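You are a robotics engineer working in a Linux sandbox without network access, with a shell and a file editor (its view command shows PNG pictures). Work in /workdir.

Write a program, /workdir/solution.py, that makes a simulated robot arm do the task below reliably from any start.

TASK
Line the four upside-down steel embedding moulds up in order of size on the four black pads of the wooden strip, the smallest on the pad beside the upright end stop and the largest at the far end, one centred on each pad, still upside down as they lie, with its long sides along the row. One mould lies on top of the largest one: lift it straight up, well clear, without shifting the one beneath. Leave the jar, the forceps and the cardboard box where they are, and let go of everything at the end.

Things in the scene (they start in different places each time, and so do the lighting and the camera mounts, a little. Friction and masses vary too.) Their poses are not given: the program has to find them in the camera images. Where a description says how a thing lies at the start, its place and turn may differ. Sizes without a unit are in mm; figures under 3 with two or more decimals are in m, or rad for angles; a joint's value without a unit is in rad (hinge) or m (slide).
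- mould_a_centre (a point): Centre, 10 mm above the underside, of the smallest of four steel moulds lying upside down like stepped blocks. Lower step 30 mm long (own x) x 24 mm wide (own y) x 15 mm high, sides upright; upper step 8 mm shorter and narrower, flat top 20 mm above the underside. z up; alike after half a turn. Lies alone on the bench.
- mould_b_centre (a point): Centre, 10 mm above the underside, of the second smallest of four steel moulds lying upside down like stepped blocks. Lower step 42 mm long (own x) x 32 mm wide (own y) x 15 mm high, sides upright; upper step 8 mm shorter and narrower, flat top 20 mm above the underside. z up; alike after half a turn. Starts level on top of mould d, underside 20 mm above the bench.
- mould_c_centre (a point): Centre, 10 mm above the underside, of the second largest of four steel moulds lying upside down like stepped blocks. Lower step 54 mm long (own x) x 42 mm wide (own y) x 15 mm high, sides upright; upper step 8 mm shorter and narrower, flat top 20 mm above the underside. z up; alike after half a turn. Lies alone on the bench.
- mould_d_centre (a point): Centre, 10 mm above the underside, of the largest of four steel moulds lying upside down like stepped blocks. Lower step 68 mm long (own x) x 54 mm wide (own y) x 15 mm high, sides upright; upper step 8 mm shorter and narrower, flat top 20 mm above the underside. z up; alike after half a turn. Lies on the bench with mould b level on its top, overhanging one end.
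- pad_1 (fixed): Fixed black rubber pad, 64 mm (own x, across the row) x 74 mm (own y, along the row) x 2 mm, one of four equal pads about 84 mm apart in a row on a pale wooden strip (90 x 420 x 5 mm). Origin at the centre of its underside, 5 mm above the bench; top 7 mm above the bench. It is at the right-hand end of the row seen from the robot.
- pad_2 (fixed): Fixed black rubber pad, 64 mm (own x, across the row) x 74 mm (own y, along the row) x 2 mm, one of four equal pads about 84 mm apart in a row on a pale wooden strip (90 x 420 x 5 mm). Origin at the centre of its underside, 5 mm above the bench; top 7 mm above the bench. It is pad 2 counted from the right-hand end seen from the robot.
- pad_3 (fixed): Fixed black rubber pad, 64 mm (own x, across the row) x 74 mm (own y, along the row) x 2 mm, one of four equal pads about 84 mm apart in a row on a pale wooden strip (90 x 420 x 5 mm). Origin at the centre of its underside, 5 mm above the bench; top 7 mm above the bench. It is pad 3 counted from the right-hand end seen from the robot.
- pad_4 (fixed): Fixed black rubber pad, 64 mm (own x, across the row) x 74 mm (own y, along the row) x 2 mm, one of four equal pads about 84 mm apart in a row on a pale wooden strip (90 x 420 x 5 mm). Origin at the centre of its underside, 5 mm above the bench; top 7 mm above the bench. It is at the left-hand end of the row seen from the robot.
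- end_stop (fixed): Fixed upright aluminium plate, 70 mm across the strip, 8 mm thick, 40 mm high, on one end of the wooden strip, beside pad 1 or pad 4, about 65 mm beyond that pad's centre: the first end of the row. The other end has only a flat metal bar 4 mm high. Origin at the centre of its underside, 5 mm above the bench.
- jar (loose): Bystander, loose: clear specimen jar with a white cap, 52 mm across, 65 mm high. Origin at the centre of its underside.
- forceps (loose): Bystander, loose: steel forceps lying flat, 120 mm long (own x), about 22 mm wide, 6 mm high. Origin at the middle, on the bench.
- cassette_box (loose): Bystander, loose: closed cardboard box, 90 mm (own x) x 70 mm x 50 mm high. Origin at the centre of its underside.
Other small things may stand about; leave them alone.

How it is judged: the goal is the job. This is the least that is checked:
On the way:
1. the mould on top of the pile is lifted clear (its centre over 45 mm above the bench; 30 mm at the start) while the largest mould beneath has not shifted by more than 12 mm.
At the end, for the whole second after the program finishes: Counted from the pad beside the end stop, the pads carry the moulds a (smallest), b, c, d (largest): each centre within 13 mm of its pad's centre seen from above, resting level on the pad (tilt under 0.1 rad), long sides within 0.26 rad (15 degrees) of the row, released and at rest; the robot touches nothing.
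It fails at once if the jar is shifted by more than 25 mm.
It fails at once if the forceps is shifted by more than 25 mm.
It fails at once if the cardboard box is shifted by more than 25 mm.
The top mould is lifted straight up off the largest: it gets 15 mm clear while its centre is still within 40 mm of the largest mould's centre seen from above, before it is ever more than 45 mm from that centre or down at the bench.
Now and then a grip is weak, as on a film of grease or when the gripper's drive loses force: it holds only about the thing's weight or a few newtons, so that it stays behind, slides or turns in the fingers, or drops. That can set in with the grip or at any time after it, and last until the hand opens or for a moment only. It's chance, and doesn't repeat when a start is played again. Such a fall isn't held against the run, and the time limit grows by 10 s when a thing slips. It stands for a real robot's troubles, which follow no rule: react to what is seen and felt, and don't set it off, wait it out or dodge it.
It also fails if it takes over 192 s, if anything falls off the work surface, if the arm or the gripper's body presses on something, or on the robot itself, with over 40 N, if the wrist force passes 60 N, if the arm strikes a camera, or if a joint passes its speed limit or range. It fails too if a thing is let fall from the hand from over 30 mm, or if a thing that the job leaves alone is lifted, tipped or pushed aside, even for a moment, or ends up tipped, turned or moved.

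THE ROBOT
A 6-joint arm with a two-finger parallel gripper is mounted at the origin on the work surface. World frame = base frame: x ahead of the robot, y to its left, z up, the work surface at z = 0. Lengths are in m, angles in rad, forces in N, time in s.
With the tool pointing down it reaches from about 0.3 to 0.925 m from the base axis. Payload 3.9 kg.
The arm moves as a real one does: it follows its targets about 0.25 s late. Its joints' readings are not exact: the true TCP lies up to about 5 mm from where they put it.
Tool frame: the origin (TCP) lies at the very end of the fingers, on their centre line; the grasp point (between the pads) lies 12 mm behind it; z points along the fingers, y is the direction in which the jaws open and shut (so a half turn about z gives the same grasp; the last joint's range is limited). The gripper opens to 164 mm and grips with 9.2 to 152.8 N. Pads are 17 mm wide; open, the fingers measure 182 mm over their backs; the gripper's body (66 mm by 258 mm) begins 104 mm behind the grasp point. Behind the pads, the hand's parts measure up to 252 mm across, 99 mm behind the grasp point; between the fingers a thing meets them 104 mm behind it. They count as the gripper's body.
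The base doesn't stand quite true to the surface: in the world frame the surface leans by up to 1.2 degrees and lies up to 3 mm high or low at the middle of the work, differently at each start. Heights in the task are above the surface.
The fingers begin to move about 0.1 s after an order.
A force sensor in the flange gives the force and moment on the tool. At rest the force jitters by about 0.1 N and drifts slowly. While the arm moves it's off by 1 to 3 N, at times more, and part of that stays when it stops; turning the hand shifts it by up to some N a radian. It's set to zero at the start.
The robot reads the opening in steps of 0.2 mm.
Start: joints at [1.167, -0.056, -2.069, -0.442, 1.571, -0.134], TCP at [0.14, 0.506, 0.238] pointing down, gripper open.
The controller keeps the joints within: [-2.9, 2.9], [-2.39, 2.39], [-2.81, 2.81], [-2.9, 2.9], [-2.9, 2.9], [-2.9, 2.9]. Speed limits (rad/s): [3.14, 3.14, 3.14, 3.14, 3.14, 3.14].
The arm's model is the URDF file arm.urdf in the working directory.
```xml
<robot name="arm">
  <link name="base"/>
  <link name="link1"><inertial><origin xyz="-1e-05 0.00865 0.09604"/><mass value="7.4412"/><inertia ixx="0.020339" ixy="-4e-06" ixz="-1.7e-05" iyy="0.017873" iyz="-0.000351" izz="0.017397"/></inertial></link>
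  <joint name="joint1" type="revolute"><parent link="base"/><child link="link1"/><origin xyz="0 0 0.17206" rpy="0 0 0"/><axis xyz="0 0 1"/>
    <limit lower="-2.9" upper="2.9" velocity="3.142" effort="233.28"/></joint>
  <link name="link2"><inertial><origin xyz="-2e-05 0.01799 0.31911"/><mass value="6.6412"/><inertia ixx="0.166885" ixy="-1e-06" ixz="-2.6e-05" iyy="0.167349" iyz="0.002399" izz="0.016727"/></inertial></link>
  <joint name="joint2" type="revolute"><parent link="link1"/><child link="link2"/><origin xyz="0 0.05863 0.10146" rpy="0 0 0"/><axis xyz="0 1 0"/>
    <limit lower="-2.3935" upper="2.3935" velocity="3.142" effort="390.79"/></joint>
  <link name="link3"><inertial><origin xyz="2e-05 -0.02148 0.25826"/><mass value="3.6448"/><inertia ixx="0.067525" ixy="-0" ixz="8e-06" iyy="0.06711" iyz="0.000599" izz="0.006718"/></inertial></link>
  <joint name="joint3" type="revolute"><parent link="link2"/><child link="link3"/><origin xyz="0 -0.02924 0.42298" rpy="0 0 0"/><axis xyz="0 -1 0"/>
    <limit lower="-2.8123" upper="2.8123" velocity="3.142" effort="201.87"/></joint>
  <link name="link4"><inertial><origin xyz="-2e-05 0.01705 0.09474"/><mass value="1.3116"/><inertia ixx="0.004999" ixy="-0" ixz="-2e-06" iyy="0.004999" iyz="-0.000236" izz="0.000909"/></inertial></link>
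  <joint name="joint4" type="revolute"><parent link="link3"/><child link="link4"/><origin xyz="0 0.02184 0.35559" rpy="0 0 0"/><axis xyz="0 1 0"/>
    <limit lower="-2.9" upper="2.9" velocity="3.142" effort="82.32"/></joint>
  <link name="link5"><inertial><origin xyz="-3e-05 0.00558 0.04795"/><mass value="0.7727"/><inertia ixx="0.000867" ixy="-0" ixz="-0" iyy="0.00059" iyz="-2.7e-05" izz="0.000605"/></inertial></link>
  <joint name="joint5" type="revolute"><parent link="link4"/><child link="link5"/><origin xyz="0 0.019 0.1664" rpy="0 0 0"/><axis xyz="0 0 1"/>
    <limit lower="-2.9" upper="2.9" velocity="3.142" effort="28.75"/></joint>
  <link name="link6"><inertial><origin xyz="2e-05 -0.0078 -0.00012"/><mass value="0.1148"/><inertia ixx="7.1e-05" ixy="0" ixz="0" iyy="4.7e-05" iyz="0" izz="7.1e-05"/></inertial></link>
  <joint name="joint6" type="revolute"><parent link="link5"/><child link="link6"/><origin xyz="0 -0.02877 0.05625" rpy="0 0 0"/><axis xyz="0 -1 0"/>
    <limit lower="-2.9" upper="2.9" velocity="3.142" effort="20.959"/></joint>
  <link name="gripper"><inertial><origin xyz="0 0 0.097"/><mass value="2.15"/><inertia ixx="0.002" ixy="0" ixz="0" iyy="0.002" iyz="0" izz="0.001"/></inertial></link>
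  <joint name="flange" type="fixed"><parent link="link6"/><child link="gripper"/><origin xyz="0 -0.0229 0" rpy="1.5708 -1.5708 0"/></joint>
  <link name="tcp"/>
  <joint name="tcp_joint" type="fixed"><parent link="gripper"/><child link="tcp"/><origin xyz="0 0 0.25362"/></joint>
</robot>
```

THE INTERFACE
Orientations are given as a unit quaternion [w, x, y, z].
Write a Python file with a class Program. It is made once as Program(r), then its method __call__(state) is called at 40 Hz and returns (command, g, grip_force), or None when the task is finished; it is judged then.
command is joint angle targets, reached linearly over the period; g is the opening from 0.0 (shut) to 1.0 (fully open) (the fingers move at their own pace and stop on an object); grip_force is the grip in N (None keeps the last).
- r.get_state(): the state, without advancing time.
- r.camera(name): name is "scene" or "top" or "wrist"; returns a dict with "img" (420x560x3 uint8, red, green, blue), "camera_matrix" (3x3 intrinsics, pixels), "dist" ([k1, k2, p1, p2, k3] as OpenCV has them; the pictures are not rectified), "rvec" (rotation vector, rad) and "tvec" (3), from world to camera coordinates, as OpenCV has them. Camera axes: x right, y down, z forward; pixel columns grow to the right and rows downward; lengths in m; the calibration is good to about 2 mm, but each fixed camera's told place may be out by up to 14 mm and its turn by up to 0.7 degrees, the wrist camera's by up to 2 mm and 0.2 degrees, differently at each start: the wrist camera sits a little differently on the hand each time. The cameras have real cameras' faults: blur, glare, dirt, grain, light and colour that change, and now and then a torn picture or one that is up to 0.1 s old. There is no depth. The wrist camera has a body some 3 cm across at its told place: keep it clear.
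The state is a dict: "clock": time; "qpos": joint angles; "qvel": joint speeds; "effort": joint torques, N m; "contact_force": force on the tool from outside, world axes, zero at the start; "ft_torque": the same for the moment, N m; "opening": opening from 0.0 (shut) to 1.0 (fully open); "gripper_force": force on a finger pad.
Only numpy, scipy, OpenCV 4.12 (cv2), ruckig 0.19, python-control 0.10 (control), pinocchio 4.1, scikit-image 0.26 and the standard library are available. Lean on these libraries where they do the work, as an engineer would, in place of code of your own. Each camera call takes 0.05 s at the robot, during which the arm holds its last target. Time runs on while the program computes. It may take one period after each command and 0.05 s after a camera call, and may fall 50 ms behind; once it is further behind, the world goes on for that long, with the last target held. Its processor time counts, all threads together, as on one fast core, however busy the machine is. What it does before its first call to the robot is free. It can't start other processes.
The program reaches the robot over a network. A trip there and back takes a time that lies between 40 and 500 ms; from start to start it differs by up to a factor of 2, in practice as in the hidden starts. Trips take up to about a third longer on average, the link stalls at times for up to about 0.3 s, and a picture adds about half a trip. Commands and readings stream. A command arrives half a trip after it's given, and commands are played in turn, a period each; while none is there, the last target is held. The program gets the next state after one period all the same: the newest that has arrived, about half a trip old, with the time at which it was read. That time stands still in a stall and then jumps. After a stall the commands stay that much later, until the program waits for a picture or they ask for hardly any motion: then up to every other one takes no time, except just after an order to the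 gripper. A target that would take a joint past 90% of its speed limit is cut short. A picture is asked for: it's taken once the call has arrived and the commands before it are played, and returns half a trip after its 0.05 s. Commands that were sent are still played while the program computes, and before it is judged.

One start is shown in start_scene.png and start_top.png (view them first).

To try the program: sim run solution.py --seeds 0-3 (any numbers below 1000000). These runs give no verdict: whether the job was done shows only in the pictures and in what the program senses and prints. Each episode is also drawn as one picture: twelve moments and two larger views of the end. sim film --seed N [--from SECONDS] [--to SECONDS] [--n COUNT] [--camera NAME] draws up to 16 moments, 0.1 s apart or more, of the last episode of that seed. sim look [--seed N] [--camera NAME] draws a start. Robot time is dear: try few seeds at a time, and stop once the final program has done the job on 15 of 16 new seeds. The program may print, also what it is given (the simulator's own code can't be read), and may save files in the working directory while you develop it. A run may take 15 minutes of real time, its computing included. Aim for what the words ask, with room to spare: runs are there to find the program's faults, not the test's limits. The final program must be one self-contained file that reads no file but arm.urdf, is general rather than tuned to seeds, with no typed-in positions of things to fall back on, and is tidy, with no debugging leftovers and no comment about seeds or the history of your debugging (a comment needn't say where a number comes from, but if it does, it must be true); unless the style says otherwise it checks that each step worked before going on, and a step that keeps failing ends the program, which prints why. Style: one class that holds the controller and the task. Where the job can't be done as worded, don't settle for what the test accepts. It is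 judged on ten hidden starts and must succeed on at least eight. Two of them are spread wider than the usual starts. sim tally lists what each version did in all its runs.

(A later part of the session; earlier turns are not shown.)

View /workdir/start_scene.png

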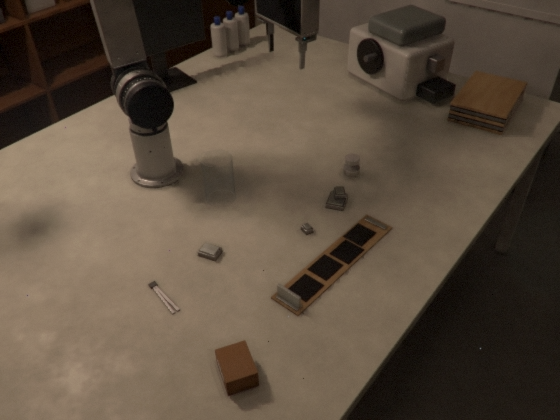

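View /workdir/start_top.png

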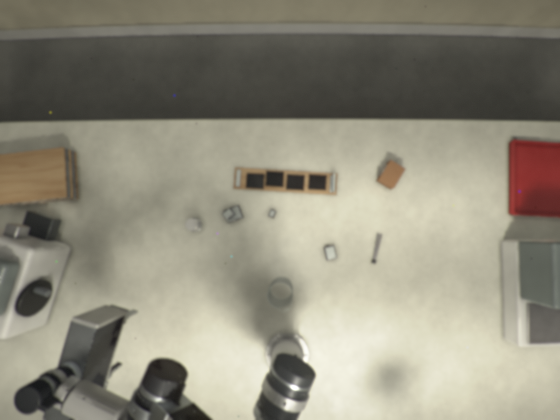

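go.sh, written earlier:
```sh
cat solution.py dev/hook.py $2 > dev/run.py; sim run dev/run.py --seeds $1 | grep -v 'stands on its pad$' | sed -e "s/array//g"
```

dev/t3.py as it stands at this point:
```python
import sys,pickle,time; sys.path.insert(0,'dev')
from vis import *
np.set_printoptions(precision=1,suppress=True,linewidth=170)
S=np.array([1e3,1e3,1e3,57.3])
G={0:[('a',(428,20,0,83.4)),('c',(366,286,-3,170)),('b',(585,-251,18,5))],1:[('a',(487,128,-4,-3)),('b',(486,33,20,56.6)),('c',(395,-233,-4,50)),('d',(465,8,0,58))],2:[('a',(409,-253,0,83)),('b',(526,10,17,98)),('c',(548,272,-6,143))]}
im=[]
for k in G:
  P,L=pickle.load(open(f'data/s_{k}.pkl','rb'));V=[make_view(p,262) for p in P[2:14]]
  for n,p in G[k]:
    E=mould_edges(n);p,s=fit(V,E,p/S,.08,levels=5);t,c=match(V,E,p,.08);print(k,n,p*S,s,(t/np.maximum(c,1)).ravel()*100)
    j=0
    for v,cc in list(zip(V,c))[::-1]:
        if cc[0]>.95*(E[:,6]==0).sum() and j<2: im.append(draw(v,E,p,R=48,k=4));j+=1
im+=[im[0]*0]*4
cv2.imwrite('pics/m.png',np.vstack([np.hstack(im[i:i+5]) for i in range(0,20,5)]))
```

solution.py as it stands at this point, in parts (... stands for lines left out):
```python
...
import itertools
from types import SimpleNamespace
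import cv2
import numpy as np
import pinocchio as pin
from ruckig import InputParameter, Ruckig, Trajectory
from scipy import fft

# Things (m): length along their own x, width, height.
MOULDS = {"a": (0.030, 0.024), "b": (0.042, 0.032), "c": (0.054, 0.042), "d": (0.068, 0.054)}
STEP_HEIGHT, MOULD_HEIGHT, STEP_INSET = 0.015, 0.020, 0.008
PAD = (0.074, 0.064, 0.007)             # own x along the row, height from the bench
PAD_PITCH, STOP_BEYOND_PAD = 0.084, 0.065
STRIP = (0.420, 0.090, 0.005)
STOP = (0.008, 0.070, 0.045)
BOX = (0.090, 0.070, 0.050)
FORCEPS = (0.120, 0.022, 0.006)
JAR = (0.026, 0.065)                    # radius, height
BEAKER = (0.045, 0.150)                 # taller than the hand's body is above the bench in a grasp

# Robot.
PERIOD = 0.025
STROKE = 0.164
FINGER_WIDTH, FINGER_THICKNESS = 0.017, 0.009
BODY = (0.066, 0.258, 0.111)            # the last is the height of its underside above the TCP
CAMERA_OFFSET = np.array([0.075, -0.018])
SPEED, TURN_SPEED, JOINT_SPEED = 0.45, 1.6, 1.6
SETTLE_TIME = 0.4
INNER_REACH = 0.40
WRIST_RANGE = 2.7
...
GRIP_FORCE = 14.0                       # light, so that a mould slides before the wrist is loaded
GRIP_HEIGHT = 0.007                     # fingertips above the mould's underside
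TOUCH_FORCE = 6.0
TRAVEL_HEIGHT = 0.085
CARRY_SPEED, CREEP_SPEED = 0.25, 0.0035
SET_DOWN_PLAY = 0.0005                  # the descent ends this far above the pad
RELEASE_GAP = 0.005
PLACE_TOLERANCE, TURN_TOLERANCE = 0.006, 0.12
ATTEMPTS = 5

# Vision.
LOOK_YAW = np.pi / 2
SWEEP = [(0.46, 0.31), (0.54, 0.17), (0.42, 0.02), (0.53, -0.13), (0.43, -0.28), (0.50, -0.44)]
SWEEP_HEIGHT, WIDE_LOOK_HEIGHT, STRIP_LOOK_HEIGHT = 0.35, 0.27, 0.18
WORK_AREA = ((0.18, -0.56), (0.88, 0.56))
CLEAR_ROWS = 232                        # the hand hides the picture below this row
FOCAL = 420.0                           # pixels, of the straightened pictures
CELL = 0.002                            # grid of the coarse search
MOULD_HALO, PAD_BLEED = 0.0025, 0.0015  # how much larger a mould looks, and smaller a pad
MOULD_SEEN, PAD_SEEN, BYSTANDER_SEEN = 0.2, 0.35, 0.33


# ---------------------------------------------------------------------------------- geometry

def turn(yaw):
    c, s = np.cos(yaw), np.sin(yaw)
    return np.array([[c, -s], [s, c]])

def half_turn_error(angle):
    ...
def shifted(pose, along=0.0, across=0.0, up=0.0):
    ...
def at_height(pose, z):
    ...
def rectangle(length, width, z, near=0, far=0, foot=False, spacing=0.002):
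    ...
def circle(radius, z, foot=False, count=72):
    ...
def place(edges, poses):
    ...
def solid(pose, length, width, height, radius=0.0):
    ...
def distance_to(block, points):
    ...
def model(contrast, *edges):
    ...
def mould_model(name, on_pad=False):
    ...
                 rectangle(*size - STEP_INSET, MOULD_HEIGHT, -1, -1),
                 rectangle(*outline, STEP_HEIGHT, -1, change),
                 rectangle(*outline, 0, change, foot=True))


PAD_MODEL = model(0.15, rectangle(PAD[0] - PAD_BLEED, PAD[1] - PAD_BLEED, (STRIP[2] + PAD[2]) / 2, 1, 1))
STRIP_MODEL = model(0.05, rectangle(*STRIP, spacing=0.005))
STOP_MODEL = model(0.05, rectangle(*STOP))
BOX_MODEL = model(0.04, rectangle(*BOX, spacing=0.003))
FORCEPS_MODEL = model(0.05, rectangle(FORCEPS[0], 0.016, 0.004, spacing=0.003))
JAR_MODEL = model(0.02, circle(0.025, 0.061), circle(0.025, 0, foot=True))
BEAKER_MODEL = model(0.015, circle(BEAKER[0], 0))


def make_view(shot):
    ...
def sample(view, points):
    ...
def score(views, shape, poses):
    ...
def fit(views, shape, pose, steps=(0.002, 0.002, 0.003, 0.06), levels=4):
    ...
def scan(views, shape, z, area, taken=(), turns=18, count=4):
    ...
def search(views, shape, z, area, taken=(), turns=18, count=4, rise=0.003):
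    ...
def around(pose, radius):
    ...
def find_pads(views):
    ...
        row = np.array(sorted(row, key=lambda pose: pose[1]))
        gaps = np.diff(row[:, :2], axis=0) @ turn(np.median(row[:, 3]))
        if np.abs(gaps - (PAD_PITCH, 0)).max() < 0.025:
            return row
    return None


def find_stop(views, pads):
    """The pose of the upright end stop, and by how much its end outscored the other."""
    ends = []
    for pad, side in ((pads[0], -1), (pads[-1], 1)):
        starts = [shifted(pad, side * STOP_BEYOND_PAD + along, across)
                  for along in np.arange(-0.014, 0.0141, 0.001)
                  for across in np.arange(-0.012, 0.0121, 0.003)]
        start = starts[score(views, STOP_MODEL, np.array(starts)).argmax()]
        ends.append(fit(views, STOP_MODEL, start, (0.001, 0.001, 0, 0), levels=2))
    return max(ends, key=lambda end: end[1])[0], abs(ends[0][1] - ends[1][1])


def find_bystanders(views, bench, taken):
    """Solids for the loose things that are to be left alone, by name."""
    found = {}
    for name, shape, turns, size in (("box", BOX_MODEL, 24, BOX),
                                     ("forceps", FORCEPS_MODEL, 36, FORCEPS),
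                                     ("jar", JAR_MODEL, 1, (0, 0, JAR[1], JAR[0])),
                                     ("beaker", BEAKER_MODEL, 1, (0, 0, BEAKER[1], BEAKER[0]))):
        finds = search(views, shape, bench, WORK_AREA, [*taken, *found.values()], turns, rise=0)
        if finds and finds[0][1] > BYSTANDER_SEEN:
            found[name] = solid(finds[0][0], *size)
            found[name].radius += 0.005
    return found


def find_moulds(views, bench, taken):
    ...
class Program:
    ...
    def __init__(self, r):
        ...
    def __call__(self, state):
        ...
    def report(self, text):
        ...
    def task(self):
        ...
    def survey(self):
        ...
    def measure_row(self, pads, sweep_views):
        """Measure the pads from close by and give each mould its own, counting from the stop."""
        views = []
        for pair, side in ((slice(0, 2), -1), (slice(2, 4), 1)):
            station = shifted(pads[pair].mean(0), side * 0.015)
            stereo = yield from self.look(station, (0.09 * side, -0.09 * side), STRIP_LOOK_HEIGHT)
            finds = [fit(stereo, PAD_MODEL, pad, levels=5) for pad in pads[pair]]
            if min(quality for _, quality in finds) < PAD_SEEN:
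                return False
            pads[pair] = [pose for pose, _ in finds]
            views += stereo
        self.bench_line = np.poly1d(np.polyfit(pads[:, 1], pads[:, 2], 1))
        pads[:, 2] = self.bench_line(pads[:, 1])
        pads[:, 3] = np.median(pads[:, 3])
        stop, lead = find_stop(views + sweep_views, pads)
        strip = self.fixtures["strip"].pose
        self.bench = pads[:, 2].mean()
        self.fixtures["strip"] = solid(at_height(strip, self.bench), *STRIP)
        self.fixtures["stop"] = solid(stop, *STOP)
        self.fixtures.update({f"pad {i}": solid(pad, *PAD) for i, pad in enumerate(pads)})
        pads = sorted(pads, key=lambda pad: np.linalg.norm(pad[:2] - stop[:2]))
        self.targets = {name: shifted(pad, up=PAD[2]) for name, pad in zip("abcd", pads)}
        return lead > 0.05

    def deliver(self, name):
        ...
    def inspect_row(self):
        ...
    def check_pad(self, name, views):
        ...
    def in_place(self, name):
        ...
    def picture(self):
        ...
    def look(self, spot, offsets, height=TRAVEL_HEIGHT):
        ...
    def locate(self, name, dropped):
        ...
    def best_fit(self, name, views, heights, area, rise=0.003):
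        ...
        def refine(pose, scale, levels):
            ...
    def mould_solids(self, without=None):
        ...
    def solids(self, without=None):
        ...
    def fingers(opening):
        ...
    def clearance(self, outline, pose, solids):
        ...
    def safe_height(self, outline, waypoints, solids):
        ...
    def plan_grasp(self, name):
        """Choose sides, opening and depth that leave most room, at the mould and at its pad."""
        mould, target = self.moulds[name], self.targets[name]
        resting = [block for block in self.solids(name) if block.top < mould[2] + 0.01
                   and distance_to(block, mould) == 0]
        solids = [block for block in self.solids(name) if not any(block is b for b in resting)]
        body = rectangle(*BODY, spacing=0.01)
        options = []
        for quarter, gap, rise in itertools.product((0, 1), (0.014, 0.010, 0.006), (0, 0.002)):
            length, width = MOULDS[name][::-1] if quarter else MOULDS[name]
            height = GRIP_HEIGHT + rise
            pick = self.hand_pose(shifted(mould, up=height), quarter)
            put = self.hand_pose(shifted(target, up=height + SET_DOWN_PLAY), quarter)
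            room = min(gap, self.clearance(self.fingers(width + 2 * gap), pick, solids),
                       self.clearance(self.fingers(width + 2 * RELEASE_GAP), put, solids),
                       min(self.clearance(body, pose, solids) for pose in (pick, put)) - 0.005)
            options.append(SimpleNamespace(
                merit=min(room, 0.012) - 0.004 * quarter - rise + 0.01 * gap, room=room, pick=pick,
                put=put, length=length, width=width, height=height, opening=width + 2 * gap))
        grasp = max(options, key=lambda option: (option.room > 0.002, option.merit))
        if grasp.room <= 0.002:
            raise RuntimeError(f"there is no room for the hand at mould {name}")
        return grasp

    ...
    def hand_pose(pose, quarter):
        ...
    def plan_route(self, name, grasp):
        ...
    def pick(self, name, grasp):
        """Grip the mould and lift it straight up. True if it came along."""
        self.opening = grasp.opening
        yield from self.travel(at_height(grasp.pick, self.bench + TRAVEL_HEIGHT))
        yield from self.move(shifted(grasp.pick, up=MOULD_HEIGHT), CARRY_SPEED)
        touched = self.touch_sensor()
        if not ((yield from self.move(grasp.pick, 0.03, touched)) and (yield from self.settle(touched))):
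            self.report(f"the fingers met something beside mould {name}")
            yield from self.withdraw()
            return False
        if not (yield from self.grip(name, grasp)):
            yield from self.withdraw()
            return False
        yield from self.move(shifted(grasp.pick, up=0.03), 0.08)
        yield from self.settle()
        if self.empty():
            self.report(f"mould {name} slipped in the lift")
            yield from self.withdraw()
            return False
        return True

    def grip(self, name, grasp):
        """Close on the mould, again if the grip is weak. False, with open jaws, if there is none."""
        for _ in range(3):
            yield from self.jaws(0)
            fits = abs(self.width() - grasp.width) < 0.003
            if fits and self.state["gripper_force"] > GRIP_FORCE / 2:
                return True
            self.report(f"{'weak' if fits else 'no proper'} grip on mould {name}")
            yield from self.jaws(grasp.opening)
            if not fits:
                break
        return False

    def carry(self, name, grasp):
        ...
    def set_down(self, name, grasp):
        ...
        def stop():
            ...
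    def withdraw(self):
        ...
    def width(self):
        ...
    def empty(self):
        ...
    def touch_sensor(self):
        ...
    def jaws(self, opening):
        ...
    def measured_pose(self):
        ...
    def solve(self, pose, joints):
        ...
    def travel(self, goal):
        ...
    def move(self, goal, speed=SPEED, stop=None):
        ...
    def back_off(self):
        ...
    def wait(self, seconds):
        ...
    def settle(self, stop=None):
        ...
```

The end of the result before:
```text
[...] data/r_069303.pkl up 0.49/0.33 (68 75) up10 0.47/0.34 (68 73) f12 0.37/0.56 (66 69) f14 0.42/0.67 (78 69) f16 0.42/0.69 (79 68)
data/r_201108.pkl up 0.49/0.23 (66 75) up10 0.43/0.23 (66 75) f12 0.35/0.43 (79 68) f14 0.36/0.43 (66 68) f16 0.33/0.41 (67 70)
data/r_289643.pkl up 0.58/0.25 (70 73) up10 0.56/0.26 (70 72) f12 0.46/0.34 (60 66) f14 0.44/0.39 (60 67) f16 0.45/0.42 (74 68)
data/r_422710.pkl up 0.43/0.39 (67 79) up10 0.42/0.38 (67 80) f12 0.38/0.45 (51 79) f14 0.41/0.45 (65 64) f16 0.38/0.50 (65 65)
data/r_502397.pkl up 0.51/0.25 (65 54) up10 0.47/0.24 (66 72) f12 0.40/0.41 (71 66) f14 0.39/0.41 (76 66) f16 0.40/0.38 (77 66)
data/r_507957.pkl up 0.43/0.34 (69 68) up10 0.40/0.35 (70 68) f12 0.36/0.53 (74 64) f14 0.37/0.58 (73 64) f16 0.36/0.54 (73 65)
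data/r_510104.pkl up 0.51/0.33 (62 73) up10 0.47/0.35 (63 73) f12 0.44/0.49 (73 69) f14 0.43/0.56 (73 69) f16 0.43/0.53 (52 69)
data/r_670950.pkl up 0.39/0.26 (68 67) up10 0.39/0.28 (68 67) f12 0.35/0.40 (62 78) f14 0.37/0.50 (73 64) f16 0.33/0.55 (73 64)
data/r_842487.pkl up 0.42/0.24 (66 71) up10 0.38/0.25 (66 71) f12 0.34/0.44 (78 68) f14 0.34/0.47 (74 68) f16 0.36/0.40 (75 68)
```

```bash
cd /workdir; cat > dev/t9.py <<'E'
import sys,pickle,glob; sys.path.insert(0,'.')
from solution import *
cv2.setNumThreads(1)
np.set_printoptions(precision=2,suppress=True,linewidth=190)
def best(views,M,pad,side):
    starts=np.array([shifted(pad, side*STOP_BEYOND_PAD+a,c) for a in np.arange(-.012,.0121,.001) for c in np.arange(-.012,.0121,.003)])
    return fit(views,M,starts[score(views,M,starts).argmax()],(.001,.001,0,0),levels=2)[1]
D=[]
for fn in sorted(glob.glob('data/r_*')):
    P,_,_,T=pickle.load(open(fn,'rb'))
    pads=[shifted(T[n],up=-.007+(.0028 if fn[7:10] in('000','201','502','507','842') else 0)) for n in 'ad'];sg=np.sign(pads[0][1]-pads[1][1])
    D.append(([make_view(p) for p in P[:10]],[make_view({**p,'img':p['img'][...,2:]}) for p in P[:10]],pads,sg))
for ch in (0,1):
  for sign in (0,-1):
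    for c in (.05,.12):
      U=model(c,rectangle(*STOP,sign,sign));F=model(c,rectangle(.014,.07,.009,sign,sign))
      u=np.array([best(d[ch],U,d[2][0],d[3])-best(d[ch],U,d[2][1],-d[3]) for d in D]);f=np.array([best(d[ch],F,d[2][1],-d[3])-best(d[ch],F,d[2][0],d[3]) for d in D])
      print(ch,sign,c,u,f,'min %.2f'%(u+f).min())
E
python dev/t9.py
```

```text
0 0 0.05 [0.2  0.17 0.26 0.32 0.14 0.26 0.1  0.18 0.13 0.17] [ 0.15  0.25  0.07 -0.05  0.04  0.02  0.21  0.14  0.13  0.12] min 0.17
0 0 0.12 [0.14 0.14 0.19 0.26 0.09 0.19 0.08 0.14 0.07 0.11] [ 0.1   0.21  0.04 -0.04  0.01  0.01  0.15  0.1   0.09  0.09] min 0.11
0 -1 0.05 [0.28 0.27 0.33 0.39 0.26 0.37 0.21 0.33 0.18 0.24] [0.18 0.47 0.18 0.01 0.19 0.14 0.25 0.23 0.2  0.28] min 0.38
0 -1 0.12 [0.19 0.19 0.22 0.3  0.16 0.25 0.12 0.23 0.11 0.13] [0.12 0.36 0.12 0.01 0.1  0.08 0.17 0.16 0.13 0.18] min 0.24
1 0 0.05 [0.17 0.15 0.24 0.28 0.11 0.25 0.05 0.13 0.08 0.1 ] [0.17 0.33 0.19 0.02 0.09 0.09 0.22 0.18 0.17 0.21] min 0.20
1 0 0.12 [0.12 0.13 0.18 0.23 0.08 0.2  0.04 0.1  0.04 0.06] [ 0.14  0.24  0.14 -0.    0.06  0.07  0.17  0.15  0.14  0.16] min 0.14
1 -1 0.05 [0.28 0.29 0.33 0.35 0.26 0.36 0.22 0.33 0.19 0.25] [0.19 0.47 0.29 0.09 0.24 0.23 0.24 0.26 0.24 0.31] min 0.43
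1 -1 0.12 [0.18 0.21 0.23 0.28 0.17 0.25 0.13 0.23 0.11 0.14] [0.16 0.38 0.21 0.06 0.15 0.18 0.18 0.2  0.18 0.22] min 0.29
```

```bash
cd /workdir; python - <<'E'
s=open('solution.py').read()
def rep(a,b):
    global s
    assert s.count(a)==1,a
    s=s.replace(a,b)
def span(a,b,new):
    global s
    i=s.index(a);j=s.index(b,i);s=s[:i]+new+s[j:]
rep("STOP = (0.008, 0.070, 0.045)\n","STOP = (0.008, 0.070, 0.045)\nFLAT_BAR = (0.014, 0.070, 0.009)\n")
rep("STOP_MODEL = model(0.05, rectangle(*STOP))\n","STOP_MODEL = model(0.05, rectangle(*STOP, -1, -1))\nFLAT_BAR_MODEL = model(0.05, rectangle(*FLAT_BAR, -1, -1))\n")
span("def find_stop(","def find_bystanders",'''def find_stop(views, pads):
    """The pose of the upright end stop, or None if the two ends cannot be told apart."""
    ends = []
    for pad, side in ((pads[0], -1), (pads[-1], 1)):
        starts = np.array([shifted(pad, side * STOP_BEYOND_PAD + along, across)
                           for along in np.linspace(-0.013, 0.013, 27)
                           for across in np.linspace(-0.012, 0.012, 9)])
        upright, flat = (score(views, shape, starts) for shape in (STOP_MODEL, FLAT_BAR_MODEL))
        ends.append((starts[upright.argmax()], upright.max() - flat.max()))
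    if abs(ends[0][1] - ends[1][1]) < STOP_LEAD:
        return None
    return max(ends, key=lambda end: end[1])[0]


''')
rep("0.2, 0.35, 0.33\n","0.2, 0.35, 0.33\nSTOP_LEAD = 0.1\n")
rep("""        stop, lead = find_stop(views + sweep_views, pads)
""","""        stop = find_stop(views + sweep_views, pads)
        if stop is None:
            return False
        for name, pose in self.moulds.items():
            self.moulds[name] = at_height(pose, self.bench_line(pose[1]) + MOULD_HEIGHT * (name == "b"))
""")
rep("        return lead > 0.05\n","        return True\n")
span("        resting = [block","        body = rectangle","""        solids = [block for block in self.solids(name)     # all but what it rests on
                  if block.top > mould[2] + 0.012 or distance_to(block, mould) > 0]
""")
rep("= 0.006, 0.12","= 0.008, 0.12")
open('solution.py','w').write(s)
E
cat > dev/drop.py <<'E'
    def move(s,goal,speed=SPEED,stop=None):
        if not hasattr(s,'todo'):
            s.rng=np.random.default_rng(int(s.pics[0]['img'].sum())) if s.pics else None
            if s.rng: s.todo=list(s.rng.choice(list('abcd'),2,replace=False))
        g=super().move(goal,speed,stop)
        if s.carried and s.carried in s.todo and np.linalg.norm(goal[:2]-s.pose[:2])>.03 and np.linalg.norm(goal[:2]-s.targets[s.carried][:2])<.01:
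            s.todo.remove(s.carried);share=s.rng.uniform(.2,.9);L=np.linalg.norm(goal[:2]-s.pose[:2]);k=0;w=s.width()
            for _ in g:
                if np.linalg.norm(goal[:2]-s.pose[:2])<L*(1-share) or k: k+=1
                if k==1: s.report('INJECT drop %s at %s'%(s.carried,s.pose*S))
                s.opening=w+.004 if 0<k<10 else 0
                yield
            s.opening=0
            return True
        return (yield from g)
E
sh dev/go.sh 30-33 dev/drop.py
```

```text
seed 30: ran (120.58 s, 5.31 s of it while the program computed)
  peaks (forces smoothed over 0.04 s; joint_speed as a share of its limit): {'wrist_N': 2.65, 'joint_speed': 0.49}
  printed:
     21.0 s: survey {'a': ([686.9, 135.5,   3.6,  92.2]), 'b': ([694.5,  48.9,   4.4,  92.2]), 'c': ([688.8, -33. ,   5.1,  92.2]), 'd': ([ 697.8, -114.5,    5.9,   92.2])} ['strip', 'box', 'forceps', 'jar', 'beaker', 'stop']
     26.3 s: fit b [ 438.5 -168.5   15.6   26.6] 0.30 
     26.3 s: grasp w 32 open 60 h 7.0 room 14.0
     33.4 s: held 31.7 F 14.0 route 2 z 47
     44.0 s: fit b [693.5  49.6   4.4  92.7] 0.59 [-1.   0.8  0.   0.5]
     49.2 s: fit d [ 428.8 -182.5   -5.2   49.6] 0.36 
     49.2 s: grasp w 54 open 82 h 7.0 room 14.0
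     57.1 s: held 53.9 F 14.0 route 2 z 33
     58.0 s: INJECT drop d at [ 552.  -151.4   33.4   69.1]
     59.9 s: mould d slipped on the way
     63.6 s: fit d [ 692.9 -115.3   16.6   91.7] 0.33 
     68.8 s: fit d [ 694.4 -114.8    9.3   91.7] 0.25 
     74.8 s: fit c [412.5 187.   -8.4 127.9] 0.37 
     74.8 s: grasp w 42 open 70 h 7.0 room 14.0
     81.6 s: held 41.9 F 14.0 route 3 z 45
     93.4 s: fit c [688.2 -33.8   5.1  92.6] 0.57 [-0.5 -0.8  0.   0.4]
     98.1 s: fit a [550.8 -27.5  -3.9 127.4] 0.38 
     98.1 s: grasp w 24 open 52 h 7.0 room 14.0
    104.7 s: held 23.8 F 14.0 route 3 z 31
    115.0 s: fit a [686.4 134.    3.6  93. ] 0.55 [-0.5 -1.5  0.   0.9]
    116.7 s: fit a [685.6 134.5   3.6  92.6] 0.60 [-1.2 -1.   0.   0.4]
    116.7 s: fit b [693.5  49.1   4.4  93. ] 0.63 [-1.   0.3  0.   0.9]
    118.5 s: fit c [685.8 -33.5   5.1  92.2] 0.61 [-3.  -0.5  0.   0. ]
    118.5 s: fit d [ 700.2 -112.8    5.9   92.2] 0.31 [ 2.5  1.8  0.  -0. ]
    118.5 s: all four moulds stand on their pads
    data/r_591128.pkl
seed 31: ran (152.06 s, 4.98 s of it while the program computed)
  peaks (forces smoothed over 0.04 s; joint_speed as a share of its limit): {'wrist_N': 17.05, 'joint_speed': 0.5}
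  printed:
     21.1 s: survey {'a': ([618.9, 191. ,   8.1,  90. ]), 'b': ([624.9, 106.1,   7.7,  90. ]), 'c': ([628.8,  24. ,   7.3,  90. ]), 'd': ([623.6, -62.3,   6.9,  90. ])} ['strip', 'box', 'forceps', 'jar', 'beaker', 'stop']
     26.2 s: fit b [495.2 -43.8  14.7 167. ] 0.32 
     26.2 s: grasp w 32 open 60 h 7.0 room 14.0
     33.8 s: held 31.9 F 14.0 route 2 z 47
     34.3 s: INJECT drop b at [530.8  -2.6  50.4  15.3]
     36.2 s: mould b slipped on the way
     40.0 s: fit b [551.5  -1.3   7.2  -0.4] 0.33 
     45.2 s: fit b [551.2  -2.8  -1.7  -0.4] 0.34 
     45.2 s: grasp w 32 open 60 h 7.0 room 14.0
     52.5 s: held 31.7 F 14.0 route 2 z 35
     62.4 s: fit b [625.6 106.9   7.7  90. ] 0.53 [0.8 0.8 0.  0. ]
     67.4 s: fit d [478.5 -42.8  -3.8  15.7] 0.31 
     67.4 s: grasp w 54 open 82 h 7.0 room 14.0
     75.1 s: held 53.9 F 14.0 route 2 z 34
     84.8 s: fit d [620.6 -62.8   6.9  89.6] 0.48 [-3.  -0.5  0.  -0.4]
     89.9 s: fit c [ 407.8 -226.    -5.7   91.7] 0.30 
     89.9 s: grasp w 42 open 70 h 7.0 room 14.0
     96.8 s: held 41.9 F 14.0 route 3 z 35
     99.2 s: INJECT drop c at [618.1  24.   34.8  90.2]
    100.4 s: mould c slipped on the way
    104.2 s: fit c [602.5  21.5   3.1  86.6] 0.50 
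    109.4 s: fit c [602.   21.    5.3  87. ] 0.46 
    109.4 s: grasp w 42 open 70 h 7.0 room 14.0
    116.3 s: held 41.9 F 14.0 route 2 z 35
    125.3 s: fit c [629.5  23.7   7.3  90. ] 0.56 [ 0.8 -0.3  0.   0. ]
    130.2 s: fit a [503.5 147.2  -2.9  90. ] 0.32 
    130.2 s: grasp w 24 open 52 h 7.0 room 14.0
    136.9 s: held 23.8 F 14.0 route 2 z 36
    146.6 s: fit a [619.6 191.    8.1  90. ] 0.54 [0.8 0.  0.  0. ]
    148.2 s: fit a [619.4 191.    8.1  89.6] 0.63 [ 0.5  0.   0.  -0.4]
    148.2 s: fit b [625.4 105.6   7.7  90.4] 0.51 [ 0.5 -0.5  0.   0.4]
    150.0 s: fit c [629.8  23.7   7.3  90. ] 0.66 [ 1.  -0.3  0.   0. ]
    150.0 s: fit d [620.9 -62.3   6.9  90. ] 0.51 [-2.8 -0.   0.   0. ]
    150.0 s: all four moulds stand on their pads
    data/r_997786.pkl
seed 32: ran (158.58 s, 5.88 s of it while the program computed)
  peaks (forces smoothed over 0.04 s; joint_speed as a share of its limit): {'wrist_N': 32.4, 'joint_speed': 0.51}
  printed:
     22.6 s: survey {'a': ([ 653.4, -101.5,    7.4,   87.2]), 'b': ([659.6, -21.6,   7.3,  87.2]), 'c': ([660.2,  64.9,   7.3,  87.2]), 'd': ([661. , 143. ,   7.3,  87.2])} ['strip', 'box', 'forceps', 'jar', 'beaker', 'stop']
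     27.9 s: fit b [540.8  36.   17.3  83.9] 0.42 
     27.9 s: grasp w 32 open 60 h 7.0 room 14.0
     35.0 s: held 31.9 F 14.0 route 2 z 47
     35.4 s: INJECT drop b at [576.8  18.5  52.2  84.9]
     37.4 s: mould b slipped on the way
     41.2 s: fit b [586.3 -49.3  11.   98.7] 0.38 
     46.8 s: fit b [586.5 -49.3   7.1  98.7] 0.33 
     46.8 s: grasp w 32 open 60 h 7.0 room 14.0
     51.9 s: weak grip on mould b
     55.7 s: held 31.6 F 14.0 route 2 z 35
     64.7 s: fit b [661.1 -19.6   7.3  87.4] 0.46 [1.5 2.  0.  0.2]
     69.8 s: fit d [541.5  56.   -1.7 100. ] 0.41 
     69.8 s: grasp w 54 open 82 h 7.0 room 14.0
     77.1 s: held 53.9 F 14.0 route 2 z 35
     77.6 s: INJECT drop d at [603.8 101.4  35.1  93.3]
     79.2 s: mould d slipped on the way
     83.1 s: fit d [591.8  92.9   4.7  93. ] 0.47 
     88.6 s: fit d [591.8  93.2   1.9  93. ] 0.35 
     88.6 s: grasp w 54 open 82 h 9.0 room 14.0
     95.9 s: held 53.7 F 13.9 route 2 z 37
    105.1 s: fit d [660.8 142.5   7.3  87. ] 0.65 [-0.2 -0.5  0.  -0.2]
    110.4 s: fit c [415.2  95.2  -3.1 123.9] 0.46 
    110.4 s: grasp w 54 open 82 h 7.0 room 2.5
    118.0 s: held 53.9 F 14.0 route 2 z 54
    129.9 s: fit c [660.2  65.9   7.3  87. ] 0.68 [ 0.   1.   0.  -0.2]
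    135.5 s: fit a [ 411.3 -170.    -1.8   63. ] 0.45 
    135.5 s: grasp w 24 open 52 h 7.0 room 14.0
    142.6 s: held 23.8 F 14.0 route 2 z 35
    152.7 s: fit a [ 651.9 -100.3    7.4   87. ] 0.65 [-1.5  1.3  0.  -0.2]
    154.4 s: fit a [ 651.9 -100.3    7.4   87. ] 0.67 [-1.5  1.3  0.  -0.2]
    154.4 s: fit b [657.9 -19.6   7.3  87. ] 0.54 [-1.8  2.   0.  -0.2]
    156.4 s: fit c [660.   65.9   7.3  87. ] 0.70 [-0.2  1.   0.  -0.2]
    156.4 s: fit d [660.2 142.5   7.3  87. ] 0.68 [-0.8 -0.5  0.  -0.2]
    156.4 s: all four moulds stand on their pads
    data/r_458145.pkl
seed 33: ran (149.66 s, 4.26 s of it while the program computed)
  peaks (forces smoothed over 0.04 s; joint_speed as a share of its limit): {'wrist_N': 2.92, 'joint_speed': 0.51}
  printed:
     19.5 s: survey {'a': ([ 625.8, -228.8,    3.1,   86.1]), 'b': ([ 625.5, -143.3,    2.3,   86.1]), 'c': ([629.8, -61.6,   1.6,  86.1]), 'd': ([646.4,  19. ,   0.8,  86.1])} ['strip', 'box', 'forceps', 'jar', 'beaker', 'stop']
     24.4 s: fit b [ 505.5 -119.5   15.7   90.9] 0.40 
     24.4 s: grasp w 32 open 60 h 7.0 room 14.0
     31.1 s: held 31.9 F 14.0 route 2 z 43
     31.7 s: INJECT drop b at [ 574.7 -133.2   46.9   88.1]
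     33.5 s: mould b slipped on the way
     37.2 s: fit b [ 569.8 -122.8    1.2   87.9] 0.50 
     42.4 s: fit b [ 570.3 -122.8   -3.6   87.9] 0.43 
     42.4 s: grasp w 42 open 70 h 7.0 room 14.0
     49.8 s: held 41.9 F 14.0 route 2 z 30
     59.7 s: fit b [ 625.5 -140.3    2.3   86. ] 0.67 [ 0.   3.   0.  -0.1]
     64.4 s: fit d [ 501.5 -105.3   -3.1   81.7] 0.45 
     64.4 s: grasp w 54 open 82 h 7.0 room 14.0
     71.1 s: held 53.9 F 14.0 route 3 z 29
     72.6 s: INJECT drop d at [641.7   6.   29.3  85.7]
     73.9 s: mould d slipped on the way
     77.6 s: fit d [636.7  -6.6  -2.7  83.4] 0.64 
     82.8 s: fit d [637.   -6.3  -1.4  83.9] 0.60 
     82.8 s: grasp w 54 open 82 h 7.0 room 14.0
     89.6 s: held 53.9 F 14.0 route 2 z 29
     98.5 s: fit d [645.6  20.2   0.8  86.1] 0.61 [-0.8  1.3  0.  -0. ]
    103.7 s: fit c [511.  226.7  -4.7 159.2] 0.45 
    103.7 s: grasp w 42 open 70 h 7.0 room 14.0
    110.9 s: held 41.9 F 14.0 route 3 z 29
    122.1 s: fit c [628.8 -60.9   1.6  85.7] 0.67 [-1.   0.8  0.  -0.4]
    126.8 s: fit a [548.8   5.5  -4.9  91.3] 0.44 
    126.8 s: grasp w 24 open 52 h 7.0 room 14.0
    133.2 s: held 23.8 F 14.0 route 3 z 31
    144.1 s: fit a [ 625.  -228.5    3.1   86.1] 0.66 [-0.8  0.3  0.  -0. ]
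    145.7 s: fit a [ 624.5 -228.3    3.1   86.1] 0.67 [-1.2  0.5  0.  -0. ]
    145.7 s: fit b [ 625.2 -140.3    2.3   85.6] 0.70 [-0.2  3.   0.  -0.5]
    147.6 s: fit c [628.5 -61.1   1.6  85.6] 0.68 [-1.2  0.5  0.  -0.5]
    147.6 s: fit d [644.9  16.7   0.8  85.7] 0.60 [-1.5 -2.3  0.  -0.4]
    147.6 s: all four moulds stand on their pads
    data/r_606737.pkl
seed 30 drawn, picture: /workdir/pics/film_22_30.png
seed 31 drawn, picture: /workdir/pics/film_22_31.png
seed 32 drawn, picture: /workdir/pics/film_22_32.png
seed 33 drawn, picture: /workdir/pics/film_22_33.png
4 run
```

View /workdir/pics/film_22_30.png

```bash
cd /workdir; cat > dev/fits.py <<'E'
import sys,pickle; sys.path.insert(0,'.')
from solution import *
im=[]
for a in sys.argv[1:]:
    fn,ks=a.split(':');P,_,F,T=pickle.load(open(f'data/r_{fn}.pkl','rb'))
    for k in ks.split(','):
        n,idx,p,q,*_=F[int(k)]
        for i in idx:
            c=P[i];pr=lambda X:cv2.projectPoints(X,np.array(c['rvec']),np.array(c['tvec']),np.array(c['camera_matrix']),np.array(c['dist']))[0][:,0]
            u=pr(p[None,:3]+[0,0,.01])[0];I=cv2.resize(cv2.getRectSubPix(c['img'][:,:,::-1].copy(),(131,131),tuple(map(float,u))),None,fx=2.4,fy=2.4,interpolation=cv2.INTER_CUBIC)
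            E=mould_model(n,True).edges
            for x in pr(place(E[E[:,2]>.018],p)[0][0])[::2]: cv2.circle(I,tuple(int(v) for v in (x-u+65.5)*2.4),1,(0,0,255),-1)
            cv2.putText(I,'%s %s %s %.2f'%(fn,k,n,q),(4,14),0,.5,(0,255,0));im.append(I)
im+=[im[0]*0]*(-len(im)%6)
cv2.imwrite('pics/m.png',np.vstack([np.hstack(im[i:i+6]) for i in range(0,len(im),6)]))
E
python dev/fits.py 591128:3,4,-1 458145:2,3,6,-3 997786:2,8,-3,-1 606737:2
```

View /workdir/pics/m.png

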